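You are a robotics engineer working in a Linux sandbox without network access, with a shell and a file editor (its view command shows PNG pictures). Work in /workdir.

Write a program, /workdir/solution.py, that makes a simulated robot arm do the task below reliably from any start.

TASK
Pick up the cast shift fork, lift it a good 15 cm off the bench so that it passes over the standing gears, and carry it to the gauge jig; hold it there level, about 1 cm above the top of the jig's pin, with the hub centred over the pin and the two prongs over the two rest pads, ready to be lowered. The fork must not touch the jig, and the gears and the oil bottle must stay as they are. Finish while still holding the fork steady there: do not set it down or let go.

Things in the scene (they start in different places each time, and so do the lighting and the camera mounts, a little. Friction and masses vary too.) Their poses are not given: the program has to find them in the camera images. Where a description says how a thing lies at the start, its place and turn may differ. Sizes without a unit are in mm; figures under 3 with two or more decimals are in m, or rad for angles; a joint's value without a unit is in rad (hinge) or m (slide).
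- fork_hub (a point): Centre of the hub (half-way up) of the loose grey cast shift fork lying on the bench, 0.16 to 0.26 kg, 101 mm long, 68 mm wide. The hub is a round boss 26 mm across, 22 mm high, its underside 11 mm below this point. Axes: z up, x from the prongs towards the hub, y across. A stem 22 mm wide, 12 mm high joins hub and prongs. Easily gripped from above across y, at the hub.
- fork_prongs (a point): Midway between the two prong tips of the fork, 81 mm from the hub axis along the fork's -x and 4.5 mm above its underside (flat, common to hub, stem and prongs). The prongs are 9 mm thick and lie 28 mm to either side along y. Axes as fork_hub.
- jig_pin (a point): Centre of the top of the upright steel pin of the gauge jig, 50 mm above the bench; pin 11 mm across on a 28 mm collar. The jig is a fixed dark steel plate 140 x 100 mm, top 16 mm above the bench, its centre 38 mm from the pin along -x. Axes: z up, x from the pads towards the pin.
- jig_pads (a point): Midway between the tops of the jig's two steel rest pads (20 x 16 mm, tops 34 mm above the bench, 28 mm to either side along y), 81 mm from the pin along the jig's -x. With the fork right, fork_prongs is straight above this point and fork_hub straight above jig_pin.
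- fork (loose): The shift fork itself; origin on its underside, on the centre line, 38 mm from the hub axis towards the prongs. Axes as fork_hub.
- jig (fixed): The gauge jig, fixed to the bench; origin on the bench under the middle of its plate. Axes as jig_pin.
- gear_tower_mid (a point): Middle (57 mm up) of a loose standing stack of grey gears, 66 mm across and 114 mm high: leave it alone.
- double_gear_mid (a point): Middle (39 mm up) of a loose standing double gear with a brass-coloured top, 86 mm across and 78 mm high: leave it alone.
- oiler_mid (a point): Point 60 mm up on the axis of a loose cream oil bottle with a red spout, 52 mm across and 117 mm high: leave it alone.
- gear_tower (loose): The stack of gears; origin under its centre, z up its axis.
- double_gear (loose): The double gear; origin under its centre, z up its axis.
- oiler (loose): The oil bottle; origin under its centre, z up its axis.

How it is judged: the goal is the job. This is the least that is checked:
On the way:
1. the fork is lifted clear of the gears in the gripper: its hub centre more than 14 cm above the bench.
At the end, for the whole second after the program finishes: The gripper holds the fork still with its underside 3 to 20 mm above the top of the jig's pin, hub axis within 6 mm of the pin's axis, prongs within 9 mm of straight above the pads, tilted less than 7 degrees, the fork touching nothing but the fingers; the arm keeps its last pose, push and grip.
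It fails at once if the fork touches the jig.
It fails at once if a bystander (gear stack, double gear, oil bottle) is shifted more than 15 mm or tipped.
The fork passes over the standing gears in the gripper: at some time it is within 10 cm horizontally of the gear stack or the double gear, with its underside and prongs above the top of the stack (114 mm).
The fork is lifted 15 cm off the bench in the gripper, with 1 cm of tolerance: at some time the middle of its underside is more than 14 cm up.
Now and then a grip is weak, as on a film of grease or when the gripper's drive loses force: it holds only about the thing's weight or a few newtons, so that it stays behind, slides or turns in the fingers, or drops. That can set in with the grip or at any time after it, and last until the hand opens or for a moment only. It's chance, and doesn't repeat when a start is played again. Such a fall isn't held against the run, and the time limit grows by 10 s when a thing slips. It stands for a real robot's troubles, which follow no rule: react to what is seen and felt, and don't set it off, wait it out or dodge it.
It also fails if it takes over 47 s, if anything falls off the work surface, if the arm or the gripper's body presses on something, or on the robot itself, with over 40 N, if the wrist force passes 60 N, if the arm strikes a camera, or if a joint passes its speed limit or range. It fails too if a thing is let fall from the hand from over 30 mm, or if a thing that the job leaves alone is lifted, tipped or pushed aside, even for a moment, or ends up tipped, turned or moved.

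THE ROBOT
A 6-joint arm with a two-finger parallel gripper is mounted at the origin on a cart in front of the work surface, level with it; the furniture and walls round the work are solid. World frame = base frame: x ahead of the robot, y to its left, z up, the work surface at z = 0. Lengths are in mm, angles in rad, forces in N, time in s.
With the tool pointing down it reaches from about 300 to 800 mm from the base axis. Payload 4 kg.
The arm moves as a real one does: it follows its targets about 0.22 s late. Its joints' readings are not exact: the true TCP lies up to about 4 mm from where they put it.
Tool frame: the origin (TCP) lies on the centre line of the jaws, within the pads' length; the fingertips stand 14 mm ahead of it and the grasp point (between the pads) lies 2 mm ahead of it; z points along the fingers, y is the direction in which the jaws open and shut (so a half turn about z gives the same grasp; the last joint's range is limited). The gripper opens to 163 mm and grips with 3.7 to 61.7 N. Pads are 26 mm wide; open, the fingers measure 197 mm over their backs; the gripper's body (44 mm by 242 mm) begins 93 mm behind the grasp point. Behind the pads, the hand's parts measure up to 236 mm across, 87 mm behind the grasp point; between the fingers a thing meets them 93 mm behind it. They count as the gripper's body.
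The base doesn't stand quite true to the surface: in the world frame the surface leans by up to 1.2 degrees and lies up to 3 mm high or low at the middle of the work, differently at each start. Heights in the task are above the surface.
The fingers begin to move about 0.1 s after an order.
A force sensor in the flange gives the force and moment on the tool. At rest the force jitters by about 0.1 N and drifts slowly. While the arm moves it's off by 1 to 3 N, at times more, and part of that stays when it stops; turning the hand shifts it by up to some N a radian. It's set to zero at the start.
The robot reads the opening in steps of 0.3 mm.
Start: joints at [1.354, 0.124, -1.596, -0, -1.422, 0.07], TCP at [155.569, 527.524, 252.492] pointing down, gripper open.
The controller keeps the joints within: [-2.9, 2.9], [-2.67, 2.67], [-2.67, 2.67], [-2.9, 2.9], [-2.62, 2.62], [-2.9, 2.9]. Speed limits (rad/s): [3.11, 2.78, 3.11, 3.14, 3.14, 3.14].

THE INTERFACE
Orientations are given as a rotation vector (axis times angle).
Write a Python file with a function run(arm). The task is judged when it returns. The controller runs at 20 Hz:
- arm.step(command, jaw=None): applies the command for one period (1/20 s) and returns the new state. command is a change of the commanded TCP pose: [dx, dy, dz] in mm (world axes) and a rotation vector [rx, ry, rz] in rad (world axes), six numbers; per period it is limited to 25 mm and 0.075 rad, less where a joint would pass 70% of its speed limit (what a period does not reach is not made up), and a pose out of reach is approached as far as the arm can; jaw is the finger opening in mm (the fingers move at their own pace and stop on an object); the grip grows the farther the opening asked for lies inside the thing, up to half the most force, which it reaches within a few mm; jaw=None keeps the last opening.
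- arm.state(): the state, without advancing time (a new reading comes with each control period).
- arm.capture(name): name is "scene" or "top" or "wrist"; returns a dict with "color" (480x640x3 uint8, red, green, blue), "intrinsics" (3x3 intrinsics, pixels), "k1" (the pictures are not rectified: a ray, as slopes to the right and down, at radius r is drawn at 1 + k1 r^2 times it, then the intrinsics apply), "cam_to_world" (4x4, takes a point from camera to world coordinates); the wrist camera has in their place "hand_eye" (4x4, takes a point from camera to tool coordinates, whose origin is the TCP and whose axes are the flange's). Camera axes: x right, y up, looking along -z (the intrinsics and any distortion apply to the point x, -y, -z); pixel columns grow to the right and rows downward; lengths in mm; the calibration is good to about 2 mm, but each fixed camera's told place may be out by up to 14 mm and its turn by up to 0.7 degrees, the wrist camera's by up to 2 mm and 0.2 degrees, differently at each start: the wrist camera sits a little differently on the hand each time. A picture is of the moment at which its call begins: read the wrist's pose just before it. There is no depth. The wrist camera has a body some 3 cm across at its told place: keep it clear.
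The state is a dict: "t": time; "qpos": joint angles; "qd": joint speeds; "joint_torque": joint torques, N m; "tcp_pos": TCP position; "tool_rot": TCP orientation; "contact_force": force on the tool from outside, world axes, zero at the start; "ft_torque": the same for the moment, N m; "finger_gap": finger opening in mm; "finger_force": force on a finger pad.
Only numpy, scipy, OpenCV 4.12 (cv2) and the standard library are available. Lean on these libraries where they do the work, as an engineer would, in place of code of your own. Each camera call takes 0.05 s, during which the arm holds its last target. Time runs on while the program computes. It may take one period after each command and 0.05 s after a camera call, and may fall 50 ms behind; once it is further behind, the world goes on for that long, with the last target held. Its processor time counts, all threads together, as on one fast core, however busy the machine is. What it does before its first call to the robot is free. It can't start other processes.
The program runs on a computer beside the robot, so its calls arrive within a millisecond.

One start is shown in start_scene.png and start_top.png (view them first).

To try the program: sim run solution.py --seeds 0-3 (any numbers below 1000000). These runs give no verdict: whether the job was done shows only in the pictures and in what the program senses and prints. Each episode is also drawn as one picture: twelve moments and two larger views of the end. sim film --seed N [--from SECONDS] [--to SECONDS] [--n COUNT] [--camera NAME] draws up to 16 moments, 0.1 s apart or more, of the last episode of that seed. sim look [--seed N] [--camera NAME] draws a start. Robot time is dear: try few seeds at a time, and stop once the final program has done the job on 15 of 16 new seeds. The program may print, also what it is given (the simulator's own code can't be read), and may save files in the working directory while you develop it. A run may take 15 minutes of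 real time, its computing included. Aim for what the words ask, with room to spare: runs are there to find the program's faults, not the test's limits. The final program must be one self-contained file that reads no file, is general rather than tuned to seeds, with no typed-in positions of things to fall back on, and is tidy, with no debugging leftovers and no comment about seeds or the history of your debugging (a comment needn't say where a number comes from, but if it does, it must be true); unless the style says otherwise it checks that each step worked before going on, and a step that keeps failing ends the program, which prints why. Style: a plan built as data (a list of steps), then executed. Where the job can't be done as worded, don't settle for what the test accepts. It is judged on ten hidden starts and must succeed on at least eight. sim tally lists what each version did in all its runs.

View /workdir/start_scene.png

View /workdir/start_top.png

```bash
cd /workdir; ls -la; sim --help; nproc; python3 -c "import cv2,scipy,numpy;print(cv2.__version__,scipy.__version__,numpy.__version__)"
```

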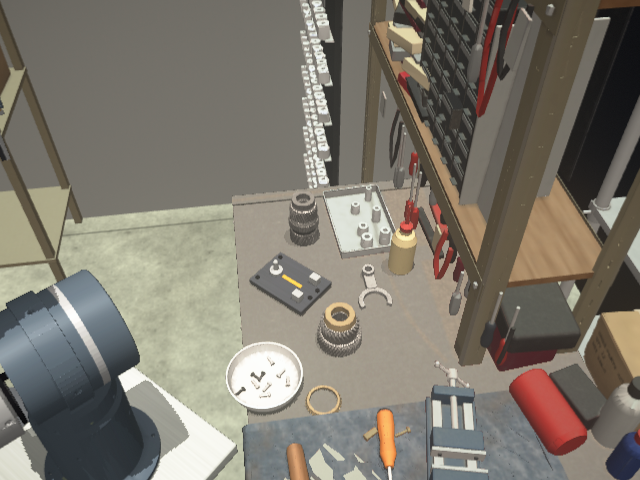

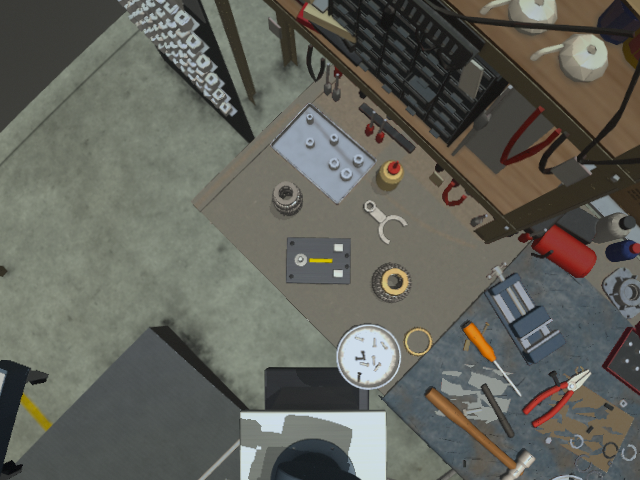

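```text
total 820
drwxr-xr-x  3 agent agent   4096 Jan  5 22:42 .
drwxr-xr-x 23 root  root    4096 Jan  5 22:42 ..
drwxr-xr-x  2 agent agent   4096 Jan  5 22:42 pics
-rw-r--r--  1 agent agent 380675 Jan  1  1970 start_scene.png
-rw-r--r--  1 agent agent 443026 Jan  1  1970 start_top.png
usage: sim [-h] {run,look,film,tally} ...

positional arguments:
  {run,look,film,tally}

options:
  -h, --help            show this help message and exit
4
4.12.0 1.16.1 2.3.5
```

```bash
cd /workdir; ls -la . pics; for c in run look film tally; do sim $c --help; done; for s in 1 2 3 4 5 6; do sim look --seed $s --camera top; done; sim look --seed 1 --camera wrist
```

```text
.:
total 820
drwxr-xr-x  3 agent agent   4096 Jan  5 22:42 .
drwxr-xr-x 23 root  root    4096 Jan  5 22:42 ..
drwxr-xr-x  2 agent agent   4096 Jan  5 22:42 pics
-rw-r--r--  1 agent agent 380675 Jan  1  1970 start_scene.png
-rw-r--r--  1 agent agent 443026 Jan  1  1970 start_top.png

pics:
total 8
drwxr-xr-x 2 agent agent 4096 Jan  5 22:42 .
drwxr-xr-x 3 agent agent 4096 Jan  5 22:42 ..
usage: sim run [-h] [--seeds SEEDS] [--film] program

positional arguments:
  program

options:
  -h, --help     show this help message and exit
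  --seeds SEEDS
  --film
usage: sim look [-h] [--seed SEED] [--camera CAMERA]

options:
  -h, --help       show this help message and exit
  --seed SEED
  --camera CAMERA
usage: sim film [-h] [--seed SEED] [--from START] [--to STOP] [--n N]
                [--camera CAMERA]

options:
  -h, --help       show this help message and exit
  --seed SEED
  --from START
  --to STOP
  --n N
  --camera CAMERA
usage: sim tally [-h] [program]

positional arguments:
  program

options:
  -h, --help  show this help message and exit
picture: /workdir/pics/look_1.png
picture: /workdir/pics/look_2.png
picture: /workdir/pics/look_3.png
picture: /workdir/pics/look_4.png
picture: /workdir/pics/look_5.png
picture: /workdir/pics/look_6.png
picture: /workdir/pics/look_7.png
```

```bash
cd /workdir; python3 -c "
import cv2,numpy as np
I=[cv2.imread(f'pics/look_{i}.png') for i in range(1,7)]
print(I[0].shape)
cv2.imwrite('m.png',np.vstack([np.hstack(I[:3]),np.hstack(I[3:])]))"
```

View /workdir/m.png

View /workdir/pics/look_7.png

```text
(480, 640, 3)
```

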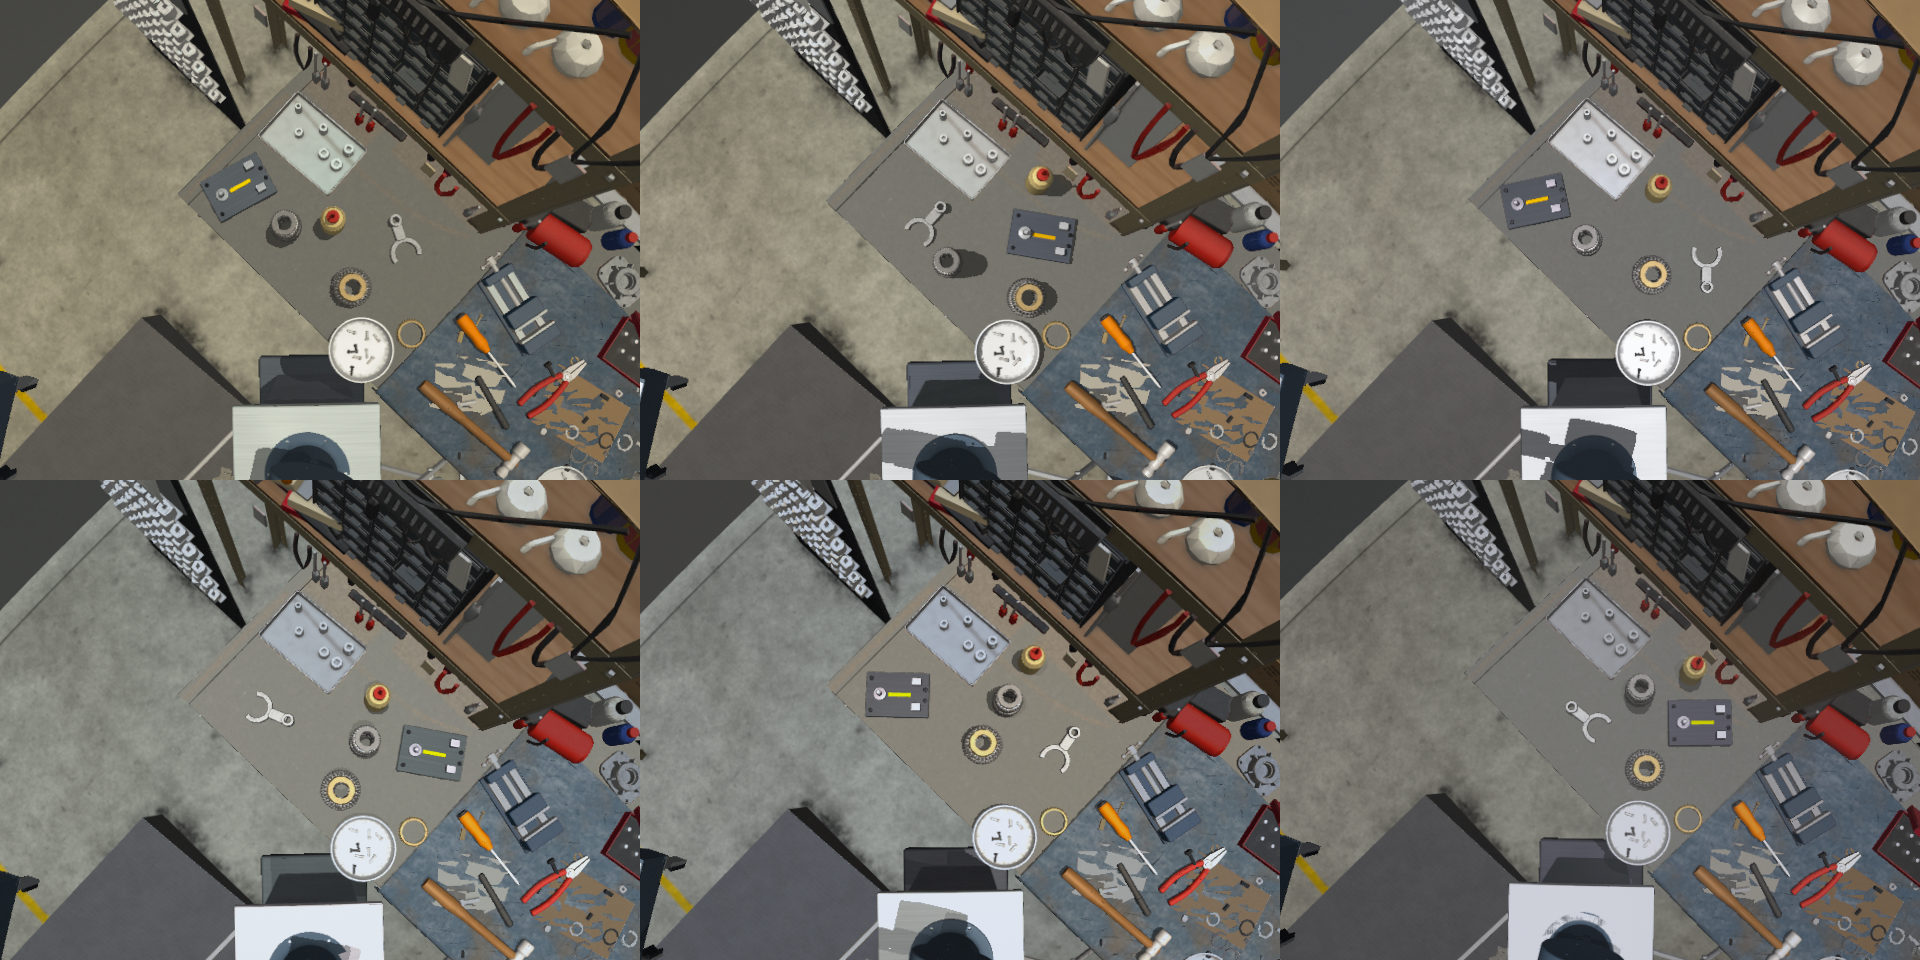

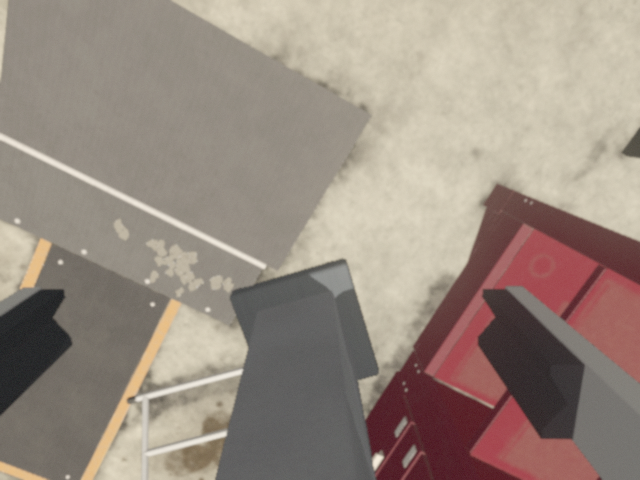

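```bash
cd /workdir; mkdir -p data; cat > probe.py <<'E'
import numpy as np, pickle, time, os
from scipy.spatial.transform import Rotation as R
np.set_printoptions(precision=3,suppress=True)
def run(arm):
    s=arm.state(); print(s)
    D=[]
    def cap(n):
        s=arm.state(); c=arm.capture(n); D.append((n,s,c)); return c
    for n in ('top','scene','wrist'):
        c=cap(n); print(n,{k:v for k,v in c.items() if k!='color'})
    p=np.array(s['tcp_pos']); r=R.from_rotvec(s['tool_rot']); print(r.as_matrix())
    def go(P,Rr,n):
        nonlocal p,r
        dp=np.array(P)-p; dr=(Rr*r.inv()).as_rotvec()
        u=np.linspace(0,1,n+1); u=np.diff(3*u**2-2*u**3)
        for k in u: s=arm.step(np.r_[dp*k,dr*k])
        p=np.array(P,float); r=Rr
        for i in range(12):
            s=arm.step(np.zeros(6)); print(round(s['t'],2),np.array(s['tcp_pos'])-p)
        print(s)
    r0=r
    go([450,100,280],R.from_rotvec([0,0,-1.284])*r0,40); cap('wrist'); cap('scene')
    go([480,-60,250],r,25); cap('wrist'); cap('scene'); cap('top')
    go([480,0,250],R.from_rotvec([0,0,1.57])*r,35); cap('wrist'); cap('scene')
    for i in range(30):
        s=arm.step(np.zeros(6),26); print(s['t'],s['finger_gap'])
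    cap('wrist')
    pickle.dump(D,open('data/probe%d.pk'%len(os.listdir('data')),'wb'))
E
sim run probe.py --seeds 1; ls data pics
```

```text
seed 1: ran (10.15 s)
  peaks (forces smoothed over 0.04 s; joint_speed as a share of its limit): {'wrist_N': 0.71, 'joint_speed': 0.38}
  printed:
    {'t': 0.0, 'qpos': array([ 1.354,  0.124, -1.597,  0.   , -1.422,  0.07 ]), 'qd': array([-0.   ,  0.   , -0.001, -0.   ,  0.001,  0.001]), 'joint_torque': array([ -0.446, -28.385,  23.575,  -0.928,   0.06 ,   0.051]), 'tcp_pos': array([155.444, 527.055, 251.668]), 'tool_rot': array([ 2.515,  1.881, -0.002]), 'contact_force': array([0., 0., 0.]), 'ft_torque': array([0.009, 0.006, 0.004]), 'finger_force': 0.0, 'finger_gap': 163.35000000000002}
    top {'intrinsics': array([[633.157,   0.   , 325.266],
           [  0.   , 633.157, 232.733],
           [  0.   ,   0.   ,   1.   ]]), 'k1': -0.16344859707661322, 'cam_to_world': array([[  -0.019,    0.998,   -0.064,  423.377],
           [  -1.   ,   -0.019,    0.002,  -28.738],
           [   0.001,    0.064,    0.998, 1367.794],
           [   0.   ,    0.   ,    0.   ,    1.   ]])}
    scene {'intrinsics': array([[622.152,   0.   , 316.486],
           [  0.   , 622.152, 244.005],
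           [  0.   ,   0.   ,   1.   ]]), 'k1': 0.003351746920185334, 'cam_to_world': array([[   0.61 ,    0.581,   -0.54 , -125.952],
           [  -0.793,    0.434,   -0.428, -570.468],
           [  -0.015,    0.689,    0.725,  981.267],
           [   0.   ,    0.   ,    0.   ,    1.   ]])}
    wrist {'intrinsics': array([[472.45 ,   0.   , 316.352],
           [  0.   , 472.45 , 238.095],
           [  0.   ,   0.   ,   1.   ]]), 'k1': 0.03063748127066219, 'hand_eye': array([[   0.   ,    0.961,    0.276,   80.24 ],
           [   1.   ,   -0.001,    0.001,   15.689],
           [   0.001,    0.276,   -0.961, -159.775],
           [   0.   ,    0.   ,    0.   ,    1.   ]])}
    [[ 0.283  0.959 -0.   ]
     [ 0.959 -0.283 -0.002]
     [-0.002  0.    -1.   ]]
    2.2 [-9.335 11.507 -0.593]
    2.25 [-6.597  7.519 -0.255]
    2.3 [-4.506  4.913  0.078]
    2.35 [-3.022  3.344  0.339]
    2.4 [-2.058  2.445  0.516]
    2.45 [-1.465  1.928  0.622]
    2.5 [-1.093  1.618  0.696]
    2.55 [-0.837  1.413  0.755]
    2.6 [-0.637  1.259  0.809]
    2.65 [-0.473  1.131  0.849]
    2.7 [-0.335  1.016  0.867]
    2.75 [-0.225  0.913  0.867]
    {'t': 2.75, 'qpos': array([ 0.305, -0.133, -1.796,  0.   , -1.478,  0.303]), 'qd': array([-0.006,  0.005,  0.005, -0.001, -0.001,  0.001]), 'joint_torque': array([-8.211, -7.679, 30.435, -1.025, -1.289,  0.286]), 'tcp_pos': array([449.775, 100.913, 280.867]), 'tool_rot': array([-3.141, -0.002, -0.   ]), 'contact_force': array([-6.281,  0.574, -0.26 ]), 'ft_torque': array([-0.001,  0.04 , -0.007]), 'finger_force': 0.0, 'finger_gap': 163.35000000000002}
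    4.15 [-2.886 10.434  1.406]
    4.2 [-1.944  7.064  1.092]
    4.25 [-1.288  4.754  0.9  ]
    4.3 [-0.864  3.294  0.82 ]
    4.35 [-0.592  2.417  0.826]
    4.4 [-0.404  1.905  0.89 ]
    4.45 [-0.258  1.591  0.971]
    4.5 [-0.145  1.379  1.032]
    4.55 [-0.057  1.217  1.054]
    4.6 [0.006 1.084 1.039]
    4.65 [0.042 0.969 0.995]
    4.7 [0.064 0.869 0.942]
    {'t': 4.7, 'qpos': array([-0.043, -0.059, -1.786,  0.   , -1.414, -0.043]), 'qd': array([-0.004,  0.003,  0.001,  0.   ,  0.001, -0.002]), 'joint_torque': array([ -8.19 , -10.548,  30.395,  -1.237,   1.292,  -0.261]), 'tcp_pos': array([480.064, -59.131, 250.942]), 'tool_rot': array([-3.142, -0.001, -0.   ]), 'contact_force': array([-6.536,  0.145, -0.345]), 'ft_torque': array([ 0.018,  0.03 , -0.028]), 'finger_force': 0.0, 'finger_gap': 163.35000000000002}
    6.65 [ 2.285 -3.684  1.689]
    6.7 [ 2.286 -2.949  1.688]
    6.75 [ 2.225 -2.38   1.647]
    6.8 [ 1.978 -1.85   1.491]
    6.85 [ 1.604 -1.355  1.28 ]
    6.9 [ 1.227 -0.926  1.103]
    6.95 [ 0.932 -0.566  1.011]
    7.0 [ 0.739 -0.276  0.995]
    7.05 [ 0.628 -0.054  1.008]
    7.1 [0.563 0.114 1.023]
    7.15 [0.514 0.234 1.014]
    7.2 [0.468 0.319 0.983]
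    {'t': 7.2, 'qpos': array([ 0.081, -0.068, -1.795,  0.   , -1.414, -1.488]), 'qd': array([ 0.003, -0.002, -0.002, -0.001, -0.002, -0.004]), 'joint_torque': array([  7.793, -29.294,  16.547,  -1.338,   0.583,  -0.209]), 'tcp_pos': array([480.468,   0.319, 250.983]), 'tool_rot': array([2.223, 2.219, 0.001]), 'contact_force': array([1.148, 0.786, 0.041]), 'ft_torque': array([-0.009, -0.003, -0.009]), 'finger_force': 0.0, 'finger_gap': 163.35000000000002}
    7.35 163.35000000000002
    7.4 163.35000000000002
    7.45 158.95000000000002
    7.5 151.25
    7.55 141.9
    7.6 132.275
    7.65 122.65
    7.7 112.75
    7.75 102.85000000000001
    7.8 92.95
    7.85 83.32500000000002
    7.9 73.425
    7.95 63.525
    8.0 53.62500000000001
    8.05 43.725
    8.1 34.10000000000001
    8.15 28.875
    8.2 26.950000000000003
    8.25 26.4
    8.3 26.125000000000004
    8.35 26.125000000000004
    8.4 26.125000000000004
    8.45 26.125000000000004
    8.5 26.125000000000004
    8.55 26.125000000000004
    8.6 26.125000000000004
    8.65 26.125000000000004
    8.7 26.125000000000004
    8.75 26.125000000000004
    8.8 26.125000000000004
seed 1 drawn, picture: /workdir/pics/film_1_1.png
1 run
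data:
probe0.pk

pics:
film_1_1.png
look_1.png
look_2.png
look_3.png
look_4.png
look_5.png
look_6.png
look_7.png
```

```bash
cd /workdir; python3 -c "
import cv2,numpy as np,pickle
D=pickle.load(open('data/probe0.pk','rb'))
I=[d[2]['color'][...,::-1] for d in D if d[0]=='wrist'][1:]+[d[2]['color'][...,::-1] for d in D if d[0]=='scene'][2:]
cv2.imwrite('m.png',np.vstack([np.hstack(I[:3]),np.hstack(I[3:])]))"
```

View /workdir/m.png

View /workdir/pics/film_1_1.png

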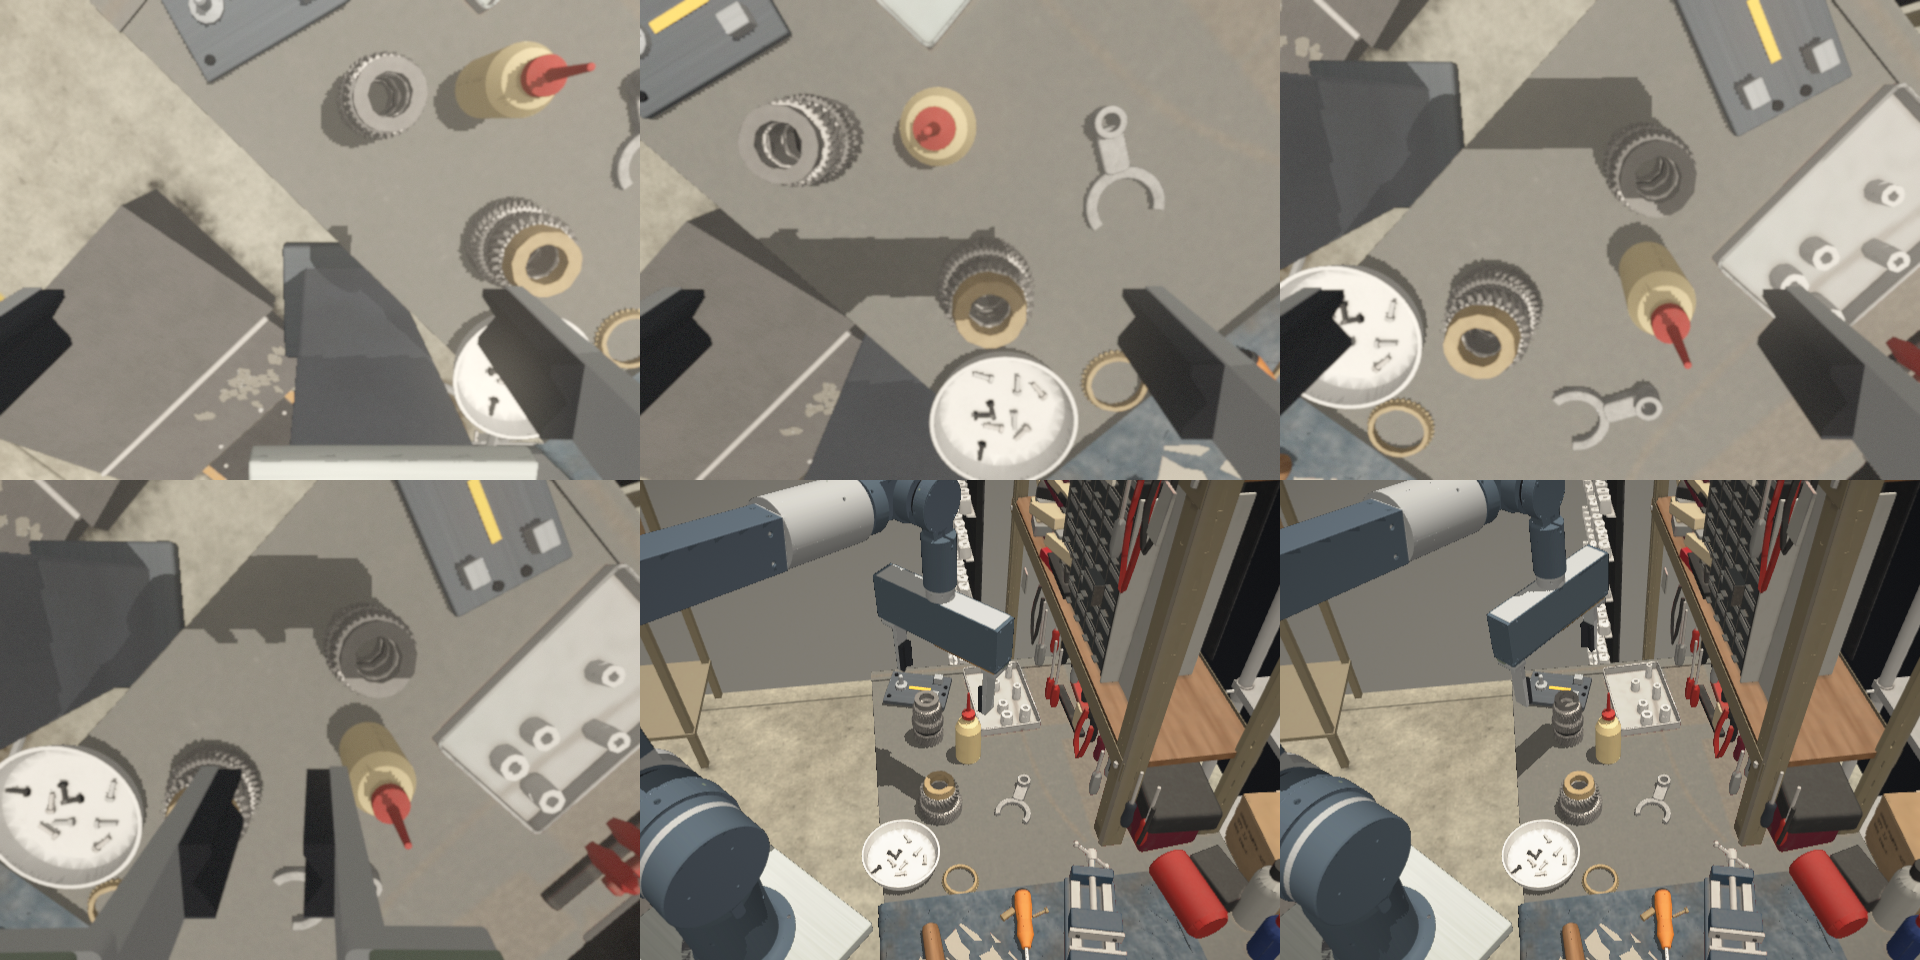

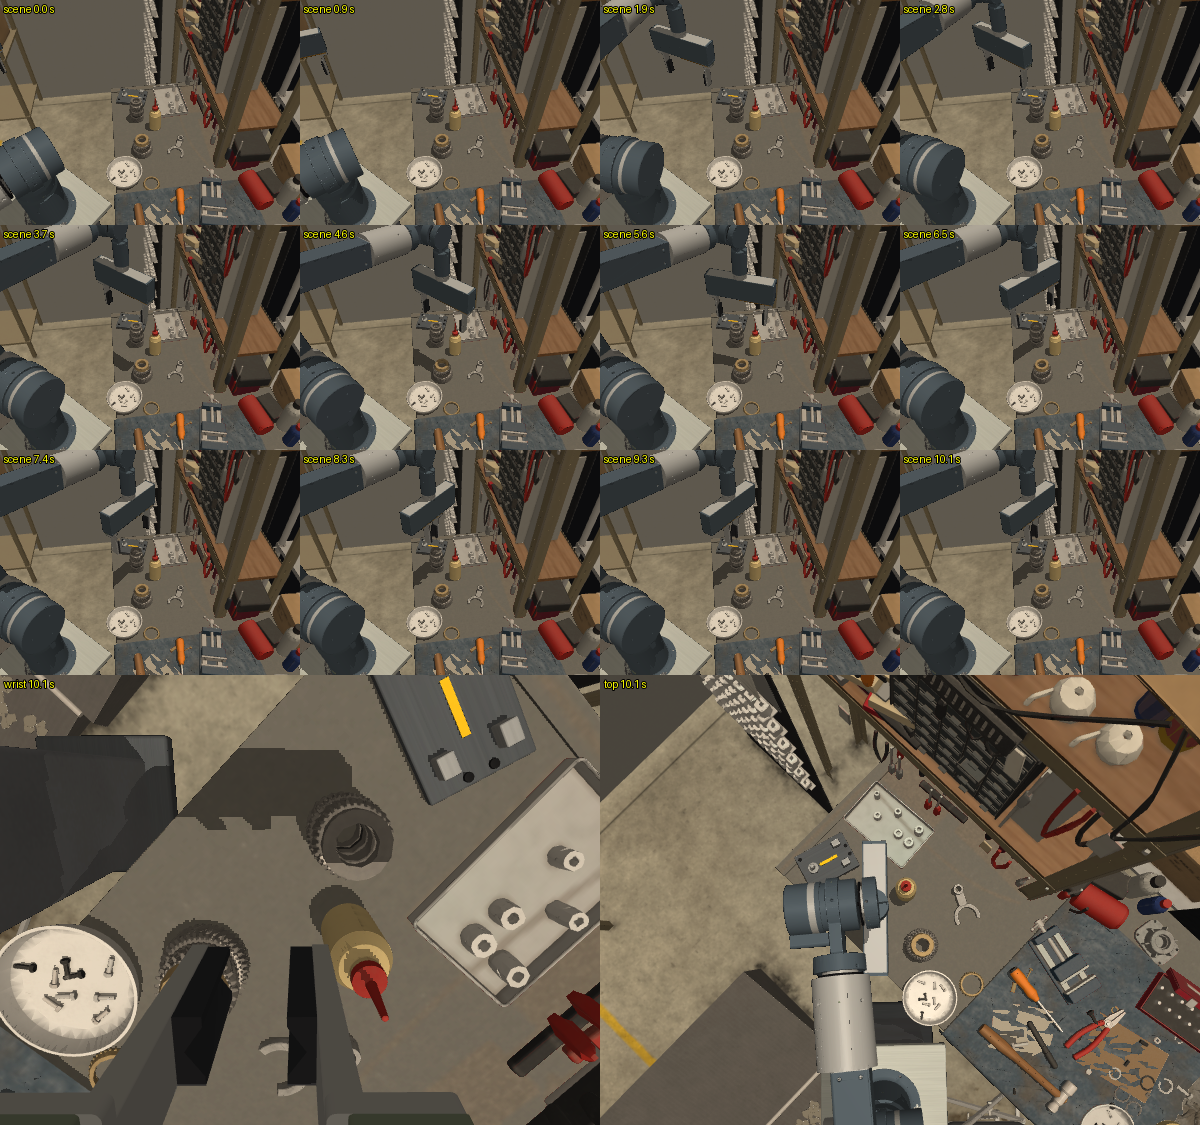

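```bash
cd /workdir; mkdir -p looks; for s in $(seq 1 40); do f=$(sim look --seed $s --camera top | sed 's/picture: //'); cp $f looks/top_$s.png; done
cat > geo.py <<'E'
import numpy as np, cv2, pickle
from scipy.spatial.transform import Rotation as R
np.set_printoptions(precision=2,suppress=True,linewidth=150)
class V:
    def __init__(s,st,c):
        s.im=c['color'];s.K=c['intrinsics'];s.k=c['k1']
        if 'hand_eye' in c:
            T=np.eye(4);T[:3,:3]=R.from_rotvec(st['tool_rot']).as_matrix();T[:3,3]=st['tcp_pos'];s.T=T@c['hand_eye']
        else: s.T=c['cam_to_world']
        s.T=s.T@np.diag([1,-1,-1,1])
    def proj(s,P):
        c=(P-s.T[:3,3])@s.T[:3,:3];u=c[...,:2]/c[...,2:];u=u*(1+s.k*(u*u).sum(-1,keepdims=True));return u*s.K[0,0]+s.K[:2,2]
    def ray(s,p):
        u=cv2.undistortPoints(np.array([[p]],float),s.K,np.array([s.k,0,0,0]))[0,0];d=s.T[:3,:3]@np.r_[u,1];return s.T[:3,3],d/np.linalg.norm(d)
    def at(s,p,z):
        o,d=s.ray(p);return o+d*(z-o[2])/d[2]
def tri(*rays):
    A=sum(np.eye(3)-np.outer(d,d) for o,d in rays);b=sum((np.eye(3)-np.outer(d,d))@o for o,d in rays);p=np.linalg.solve(A,b)
    return p,[round(np.linalg.norm(np.cross(p-o,d)),1) for o,d in rays]
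E
python3 -c "
from geo import *
D=pickle.load(open('data/probe0.pk','rb'));W=[V(*d[1:]) for d in D];print([d[0] for d in D])
print('spout',tri(W[3].ray((592,67)),W[8].ray((1688-1280,365))))
print('tower',tri(W[3].ray((390,95)),W[5].ray((778-640,144)),W[8].ray((1655-1280,178))))
print('dg',tri(W[3].ray((546,261)),W[5].ray((990-640,311)),W[8].ray((1480-1280,342))))
print('hub',tri(W[5].ray((1110-640,121)),W[8].ray((1649-1280,408))))
cv2.imwrite('m.png',np.hstack([cv2.resize(W[0].im[:400,170:630,::-1],None,fx=2.2,fy=2.2,interpolation=cv2.INTER_CUBIC),cv2.resize(W[1].im[:400,200:640,::-1],None,fx=2.2,fy=2.2,interpolation=cv2.INTER_CUBIC)]))
I=[cv2.putText(cv2.imread(f'looks/top_{i}.png')[110:350,170:510].copy(),str(i),(5,230),0,.7,(0,0,255),2) for i in range(7,37)]
cv2.imwrite('m2.png',np.vstack([np.hstack(I[i:i+6]) for i in range(0,30,6)]))
"
```

View /workdir/m.png

View /workdir/m2.png

```text
['top', 'scene', 'wrist', 'wrist', 'scene', 'wrist', 'scene', 'top', 'wrist', 'scene', 'wrist']
spout (array([546.3 , -56.55, 180.93]), [np.float64(1.1), np.float64(1.1)])
tower (array([534.21,  35.65, 111.88]), [np.float64(1.1), np.float64(0.8), np.float64(1.7)])
dg (array([ 405.14, -100.71,   74.95]), [np.float64(0.8), np.float64(0.1), np.float64(0.8)])
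hub (array([ 545.4 , -194.95,   27.78]), [np.float64(0.4), np.float64(0.4)])
```

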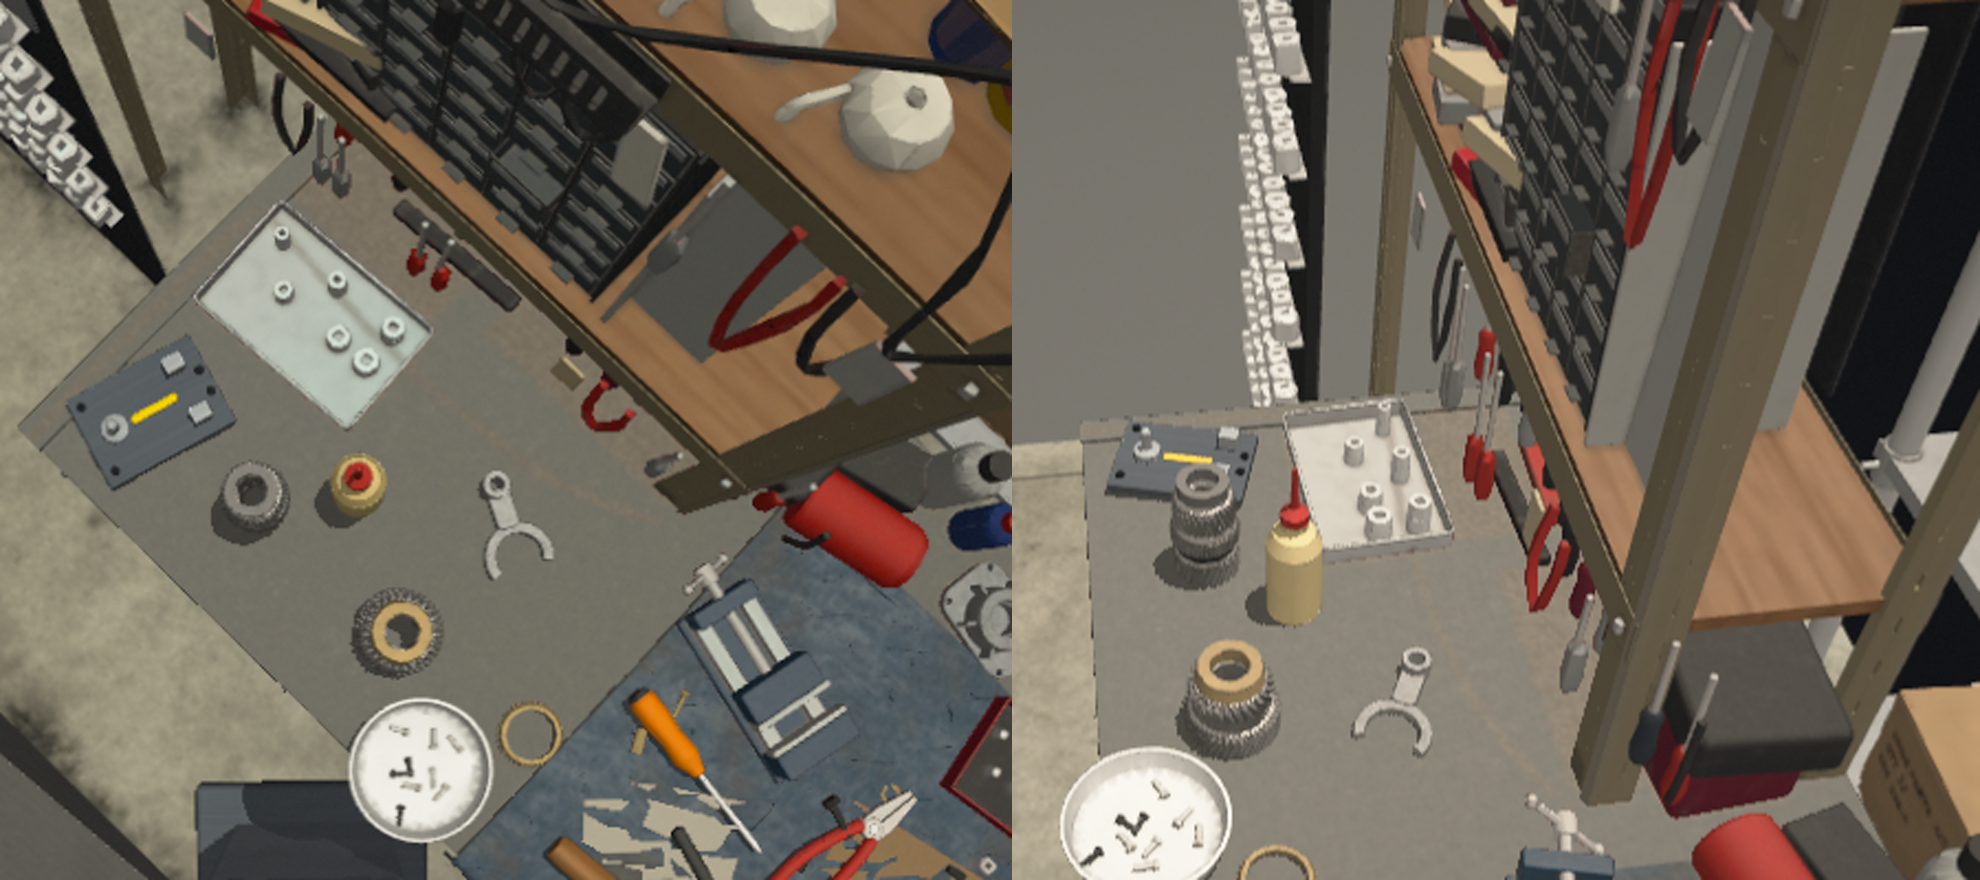

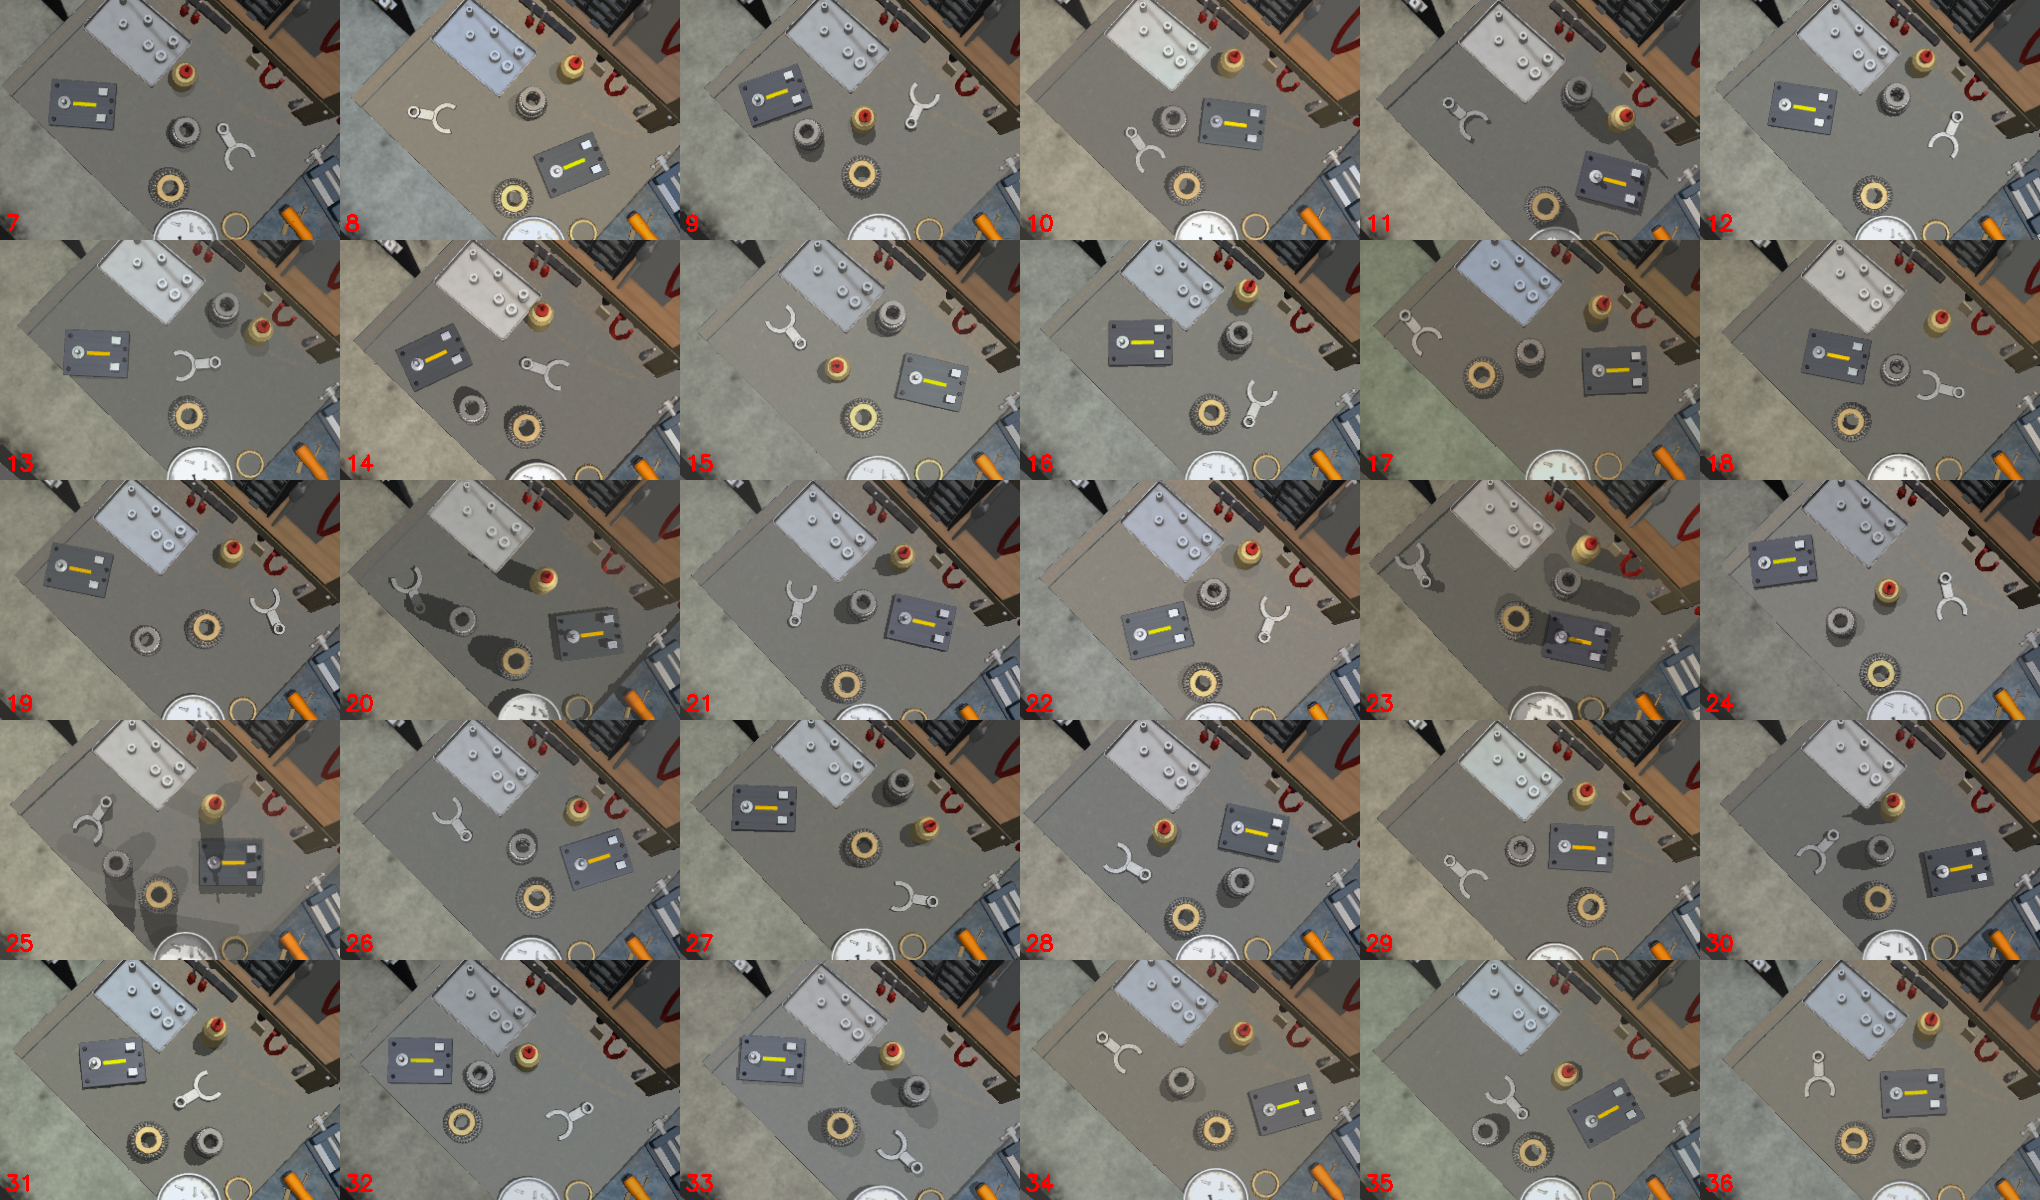

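```bash
cd /workdir; python3 -c "
from geo import *
D=pickle.load(open('data/probe0.pk','rb'));W=[V(*d[1:]) for d in D]
T=lambda x,y:W[0].ray((170+x/2.2,y/2.2));S=lambda x,y:W[1].ray((200+(x-1012)/2.2,y/2.2))
for n,a,b in [('bolt',(726,483),(1618,626)),('bolt2',(971,390),(1793,8)),('postfoot',(655,485),(1573,765)),('postfoot2',(680,512),(1590,803)),('sd',(648,470),(1571,688)),('pliers',(595,428),(1535,608)),('redsd',(438,288),(1484,497)),('redpl',(715,345),(1633,245)),('greysd',(340,192),(1455,403)),('vice',(706,575),(1566,822)),('vice2',(690,590),(1532,801)),('hub',(495,484),(1416,659)),('longsd',(605,318),(1612,215))]:
  print(n,tri(T(*a),S(*b)))
xs=np.arange(850,200,-1.);ys=np.arange(350,-450,-1.)
P=np.stack([*np.meshgrid(xs,ys,indexing='ij'),np.full((len(xs),len(ys)),10.)],-1)
m=W[0].proj(P).astype('f4');o=cv2.remap(W[0].im[...,::-1].copy(),m,None,cv2.INTER_CUBIC)
for x in range(300,900,100): cv2.line(o,(0,850-x),(800,850-x),(0,255,0));cv2.putText(o,str(x),(0,850-x),0,.5,(0,0,255))
for y in range(-400,400,100): cv2.line(o,(350-y,0),(350-y,650),(0,255,0));cv2.putText(o,str(y),(350-y,15),0,.5,(0,0,255))
xs=np.linspace(575,445,650);ys=np.linspace(-140,-270,650)
P=np.stack([*np.meshgrid(xs,ys,indexing='ij'),np.full((len(xs),len(ys)),13.)],-1)
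o2=cv2.remap(W[5].im[...,::-1].copy(),W[5].proj(P).astype('f4'),None,cv2.INTER_CUBIC)
cv2.imwrite('m.png',np.hstack([o,o2]))
"
```

View /workdir/m.png

```text
bolt (array([ 522.18, -365.87,  209.4 ]), [np.float64(10.2), np.float64(10.2)])
bolt2 (array([ 530.4 , -370.34,  670.04]), [np.float64(8.4), np.float64(8.4)])
postfoot (array([ 538.92, -353.23,    0.57]), [np.float64(11.1), np.float64(11.1)])
postfoot2 (array([ 513.12, -380.37,   -0.71]), [np.float64(13.9), np.float64(13.9)])
sd (array([ 548.07, -330.69,   79.95]), [np.float64(13.3), np.float64(13.3)])
pliers (array([ 584.02, -274.72,  107.75]), [np.float64(11.4), np.float64(11.4)])
redsd (array([ 733.25, -140.18,   39.24]), [np.float64(13.1), np.float64(13.1)])
redpl (array([ 593.76, -289.98,  466.76]), [np.float64(10.6), np.float64(10.6)])
greysd (array([829.53, -46.37,  44.13]), [np.float64(12.8), np.float64(12.8)])
vice (array([ 447.91, -386.63,   60.44]), [np.float64(11.8), np.float64(11.8)])
vice2 (array([ 433.34, -362.97,   86.01]), [np.float64(10.5), np.float64(10.5)])
hub (array([ 541.84, -190.87,   19.01]), [np.float64(11.4), np.float64(11.4)])
longsd (array([ 627.6 , -237.86,  447.42]), [np.float64(30.7), np.float64(30.7)])
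```

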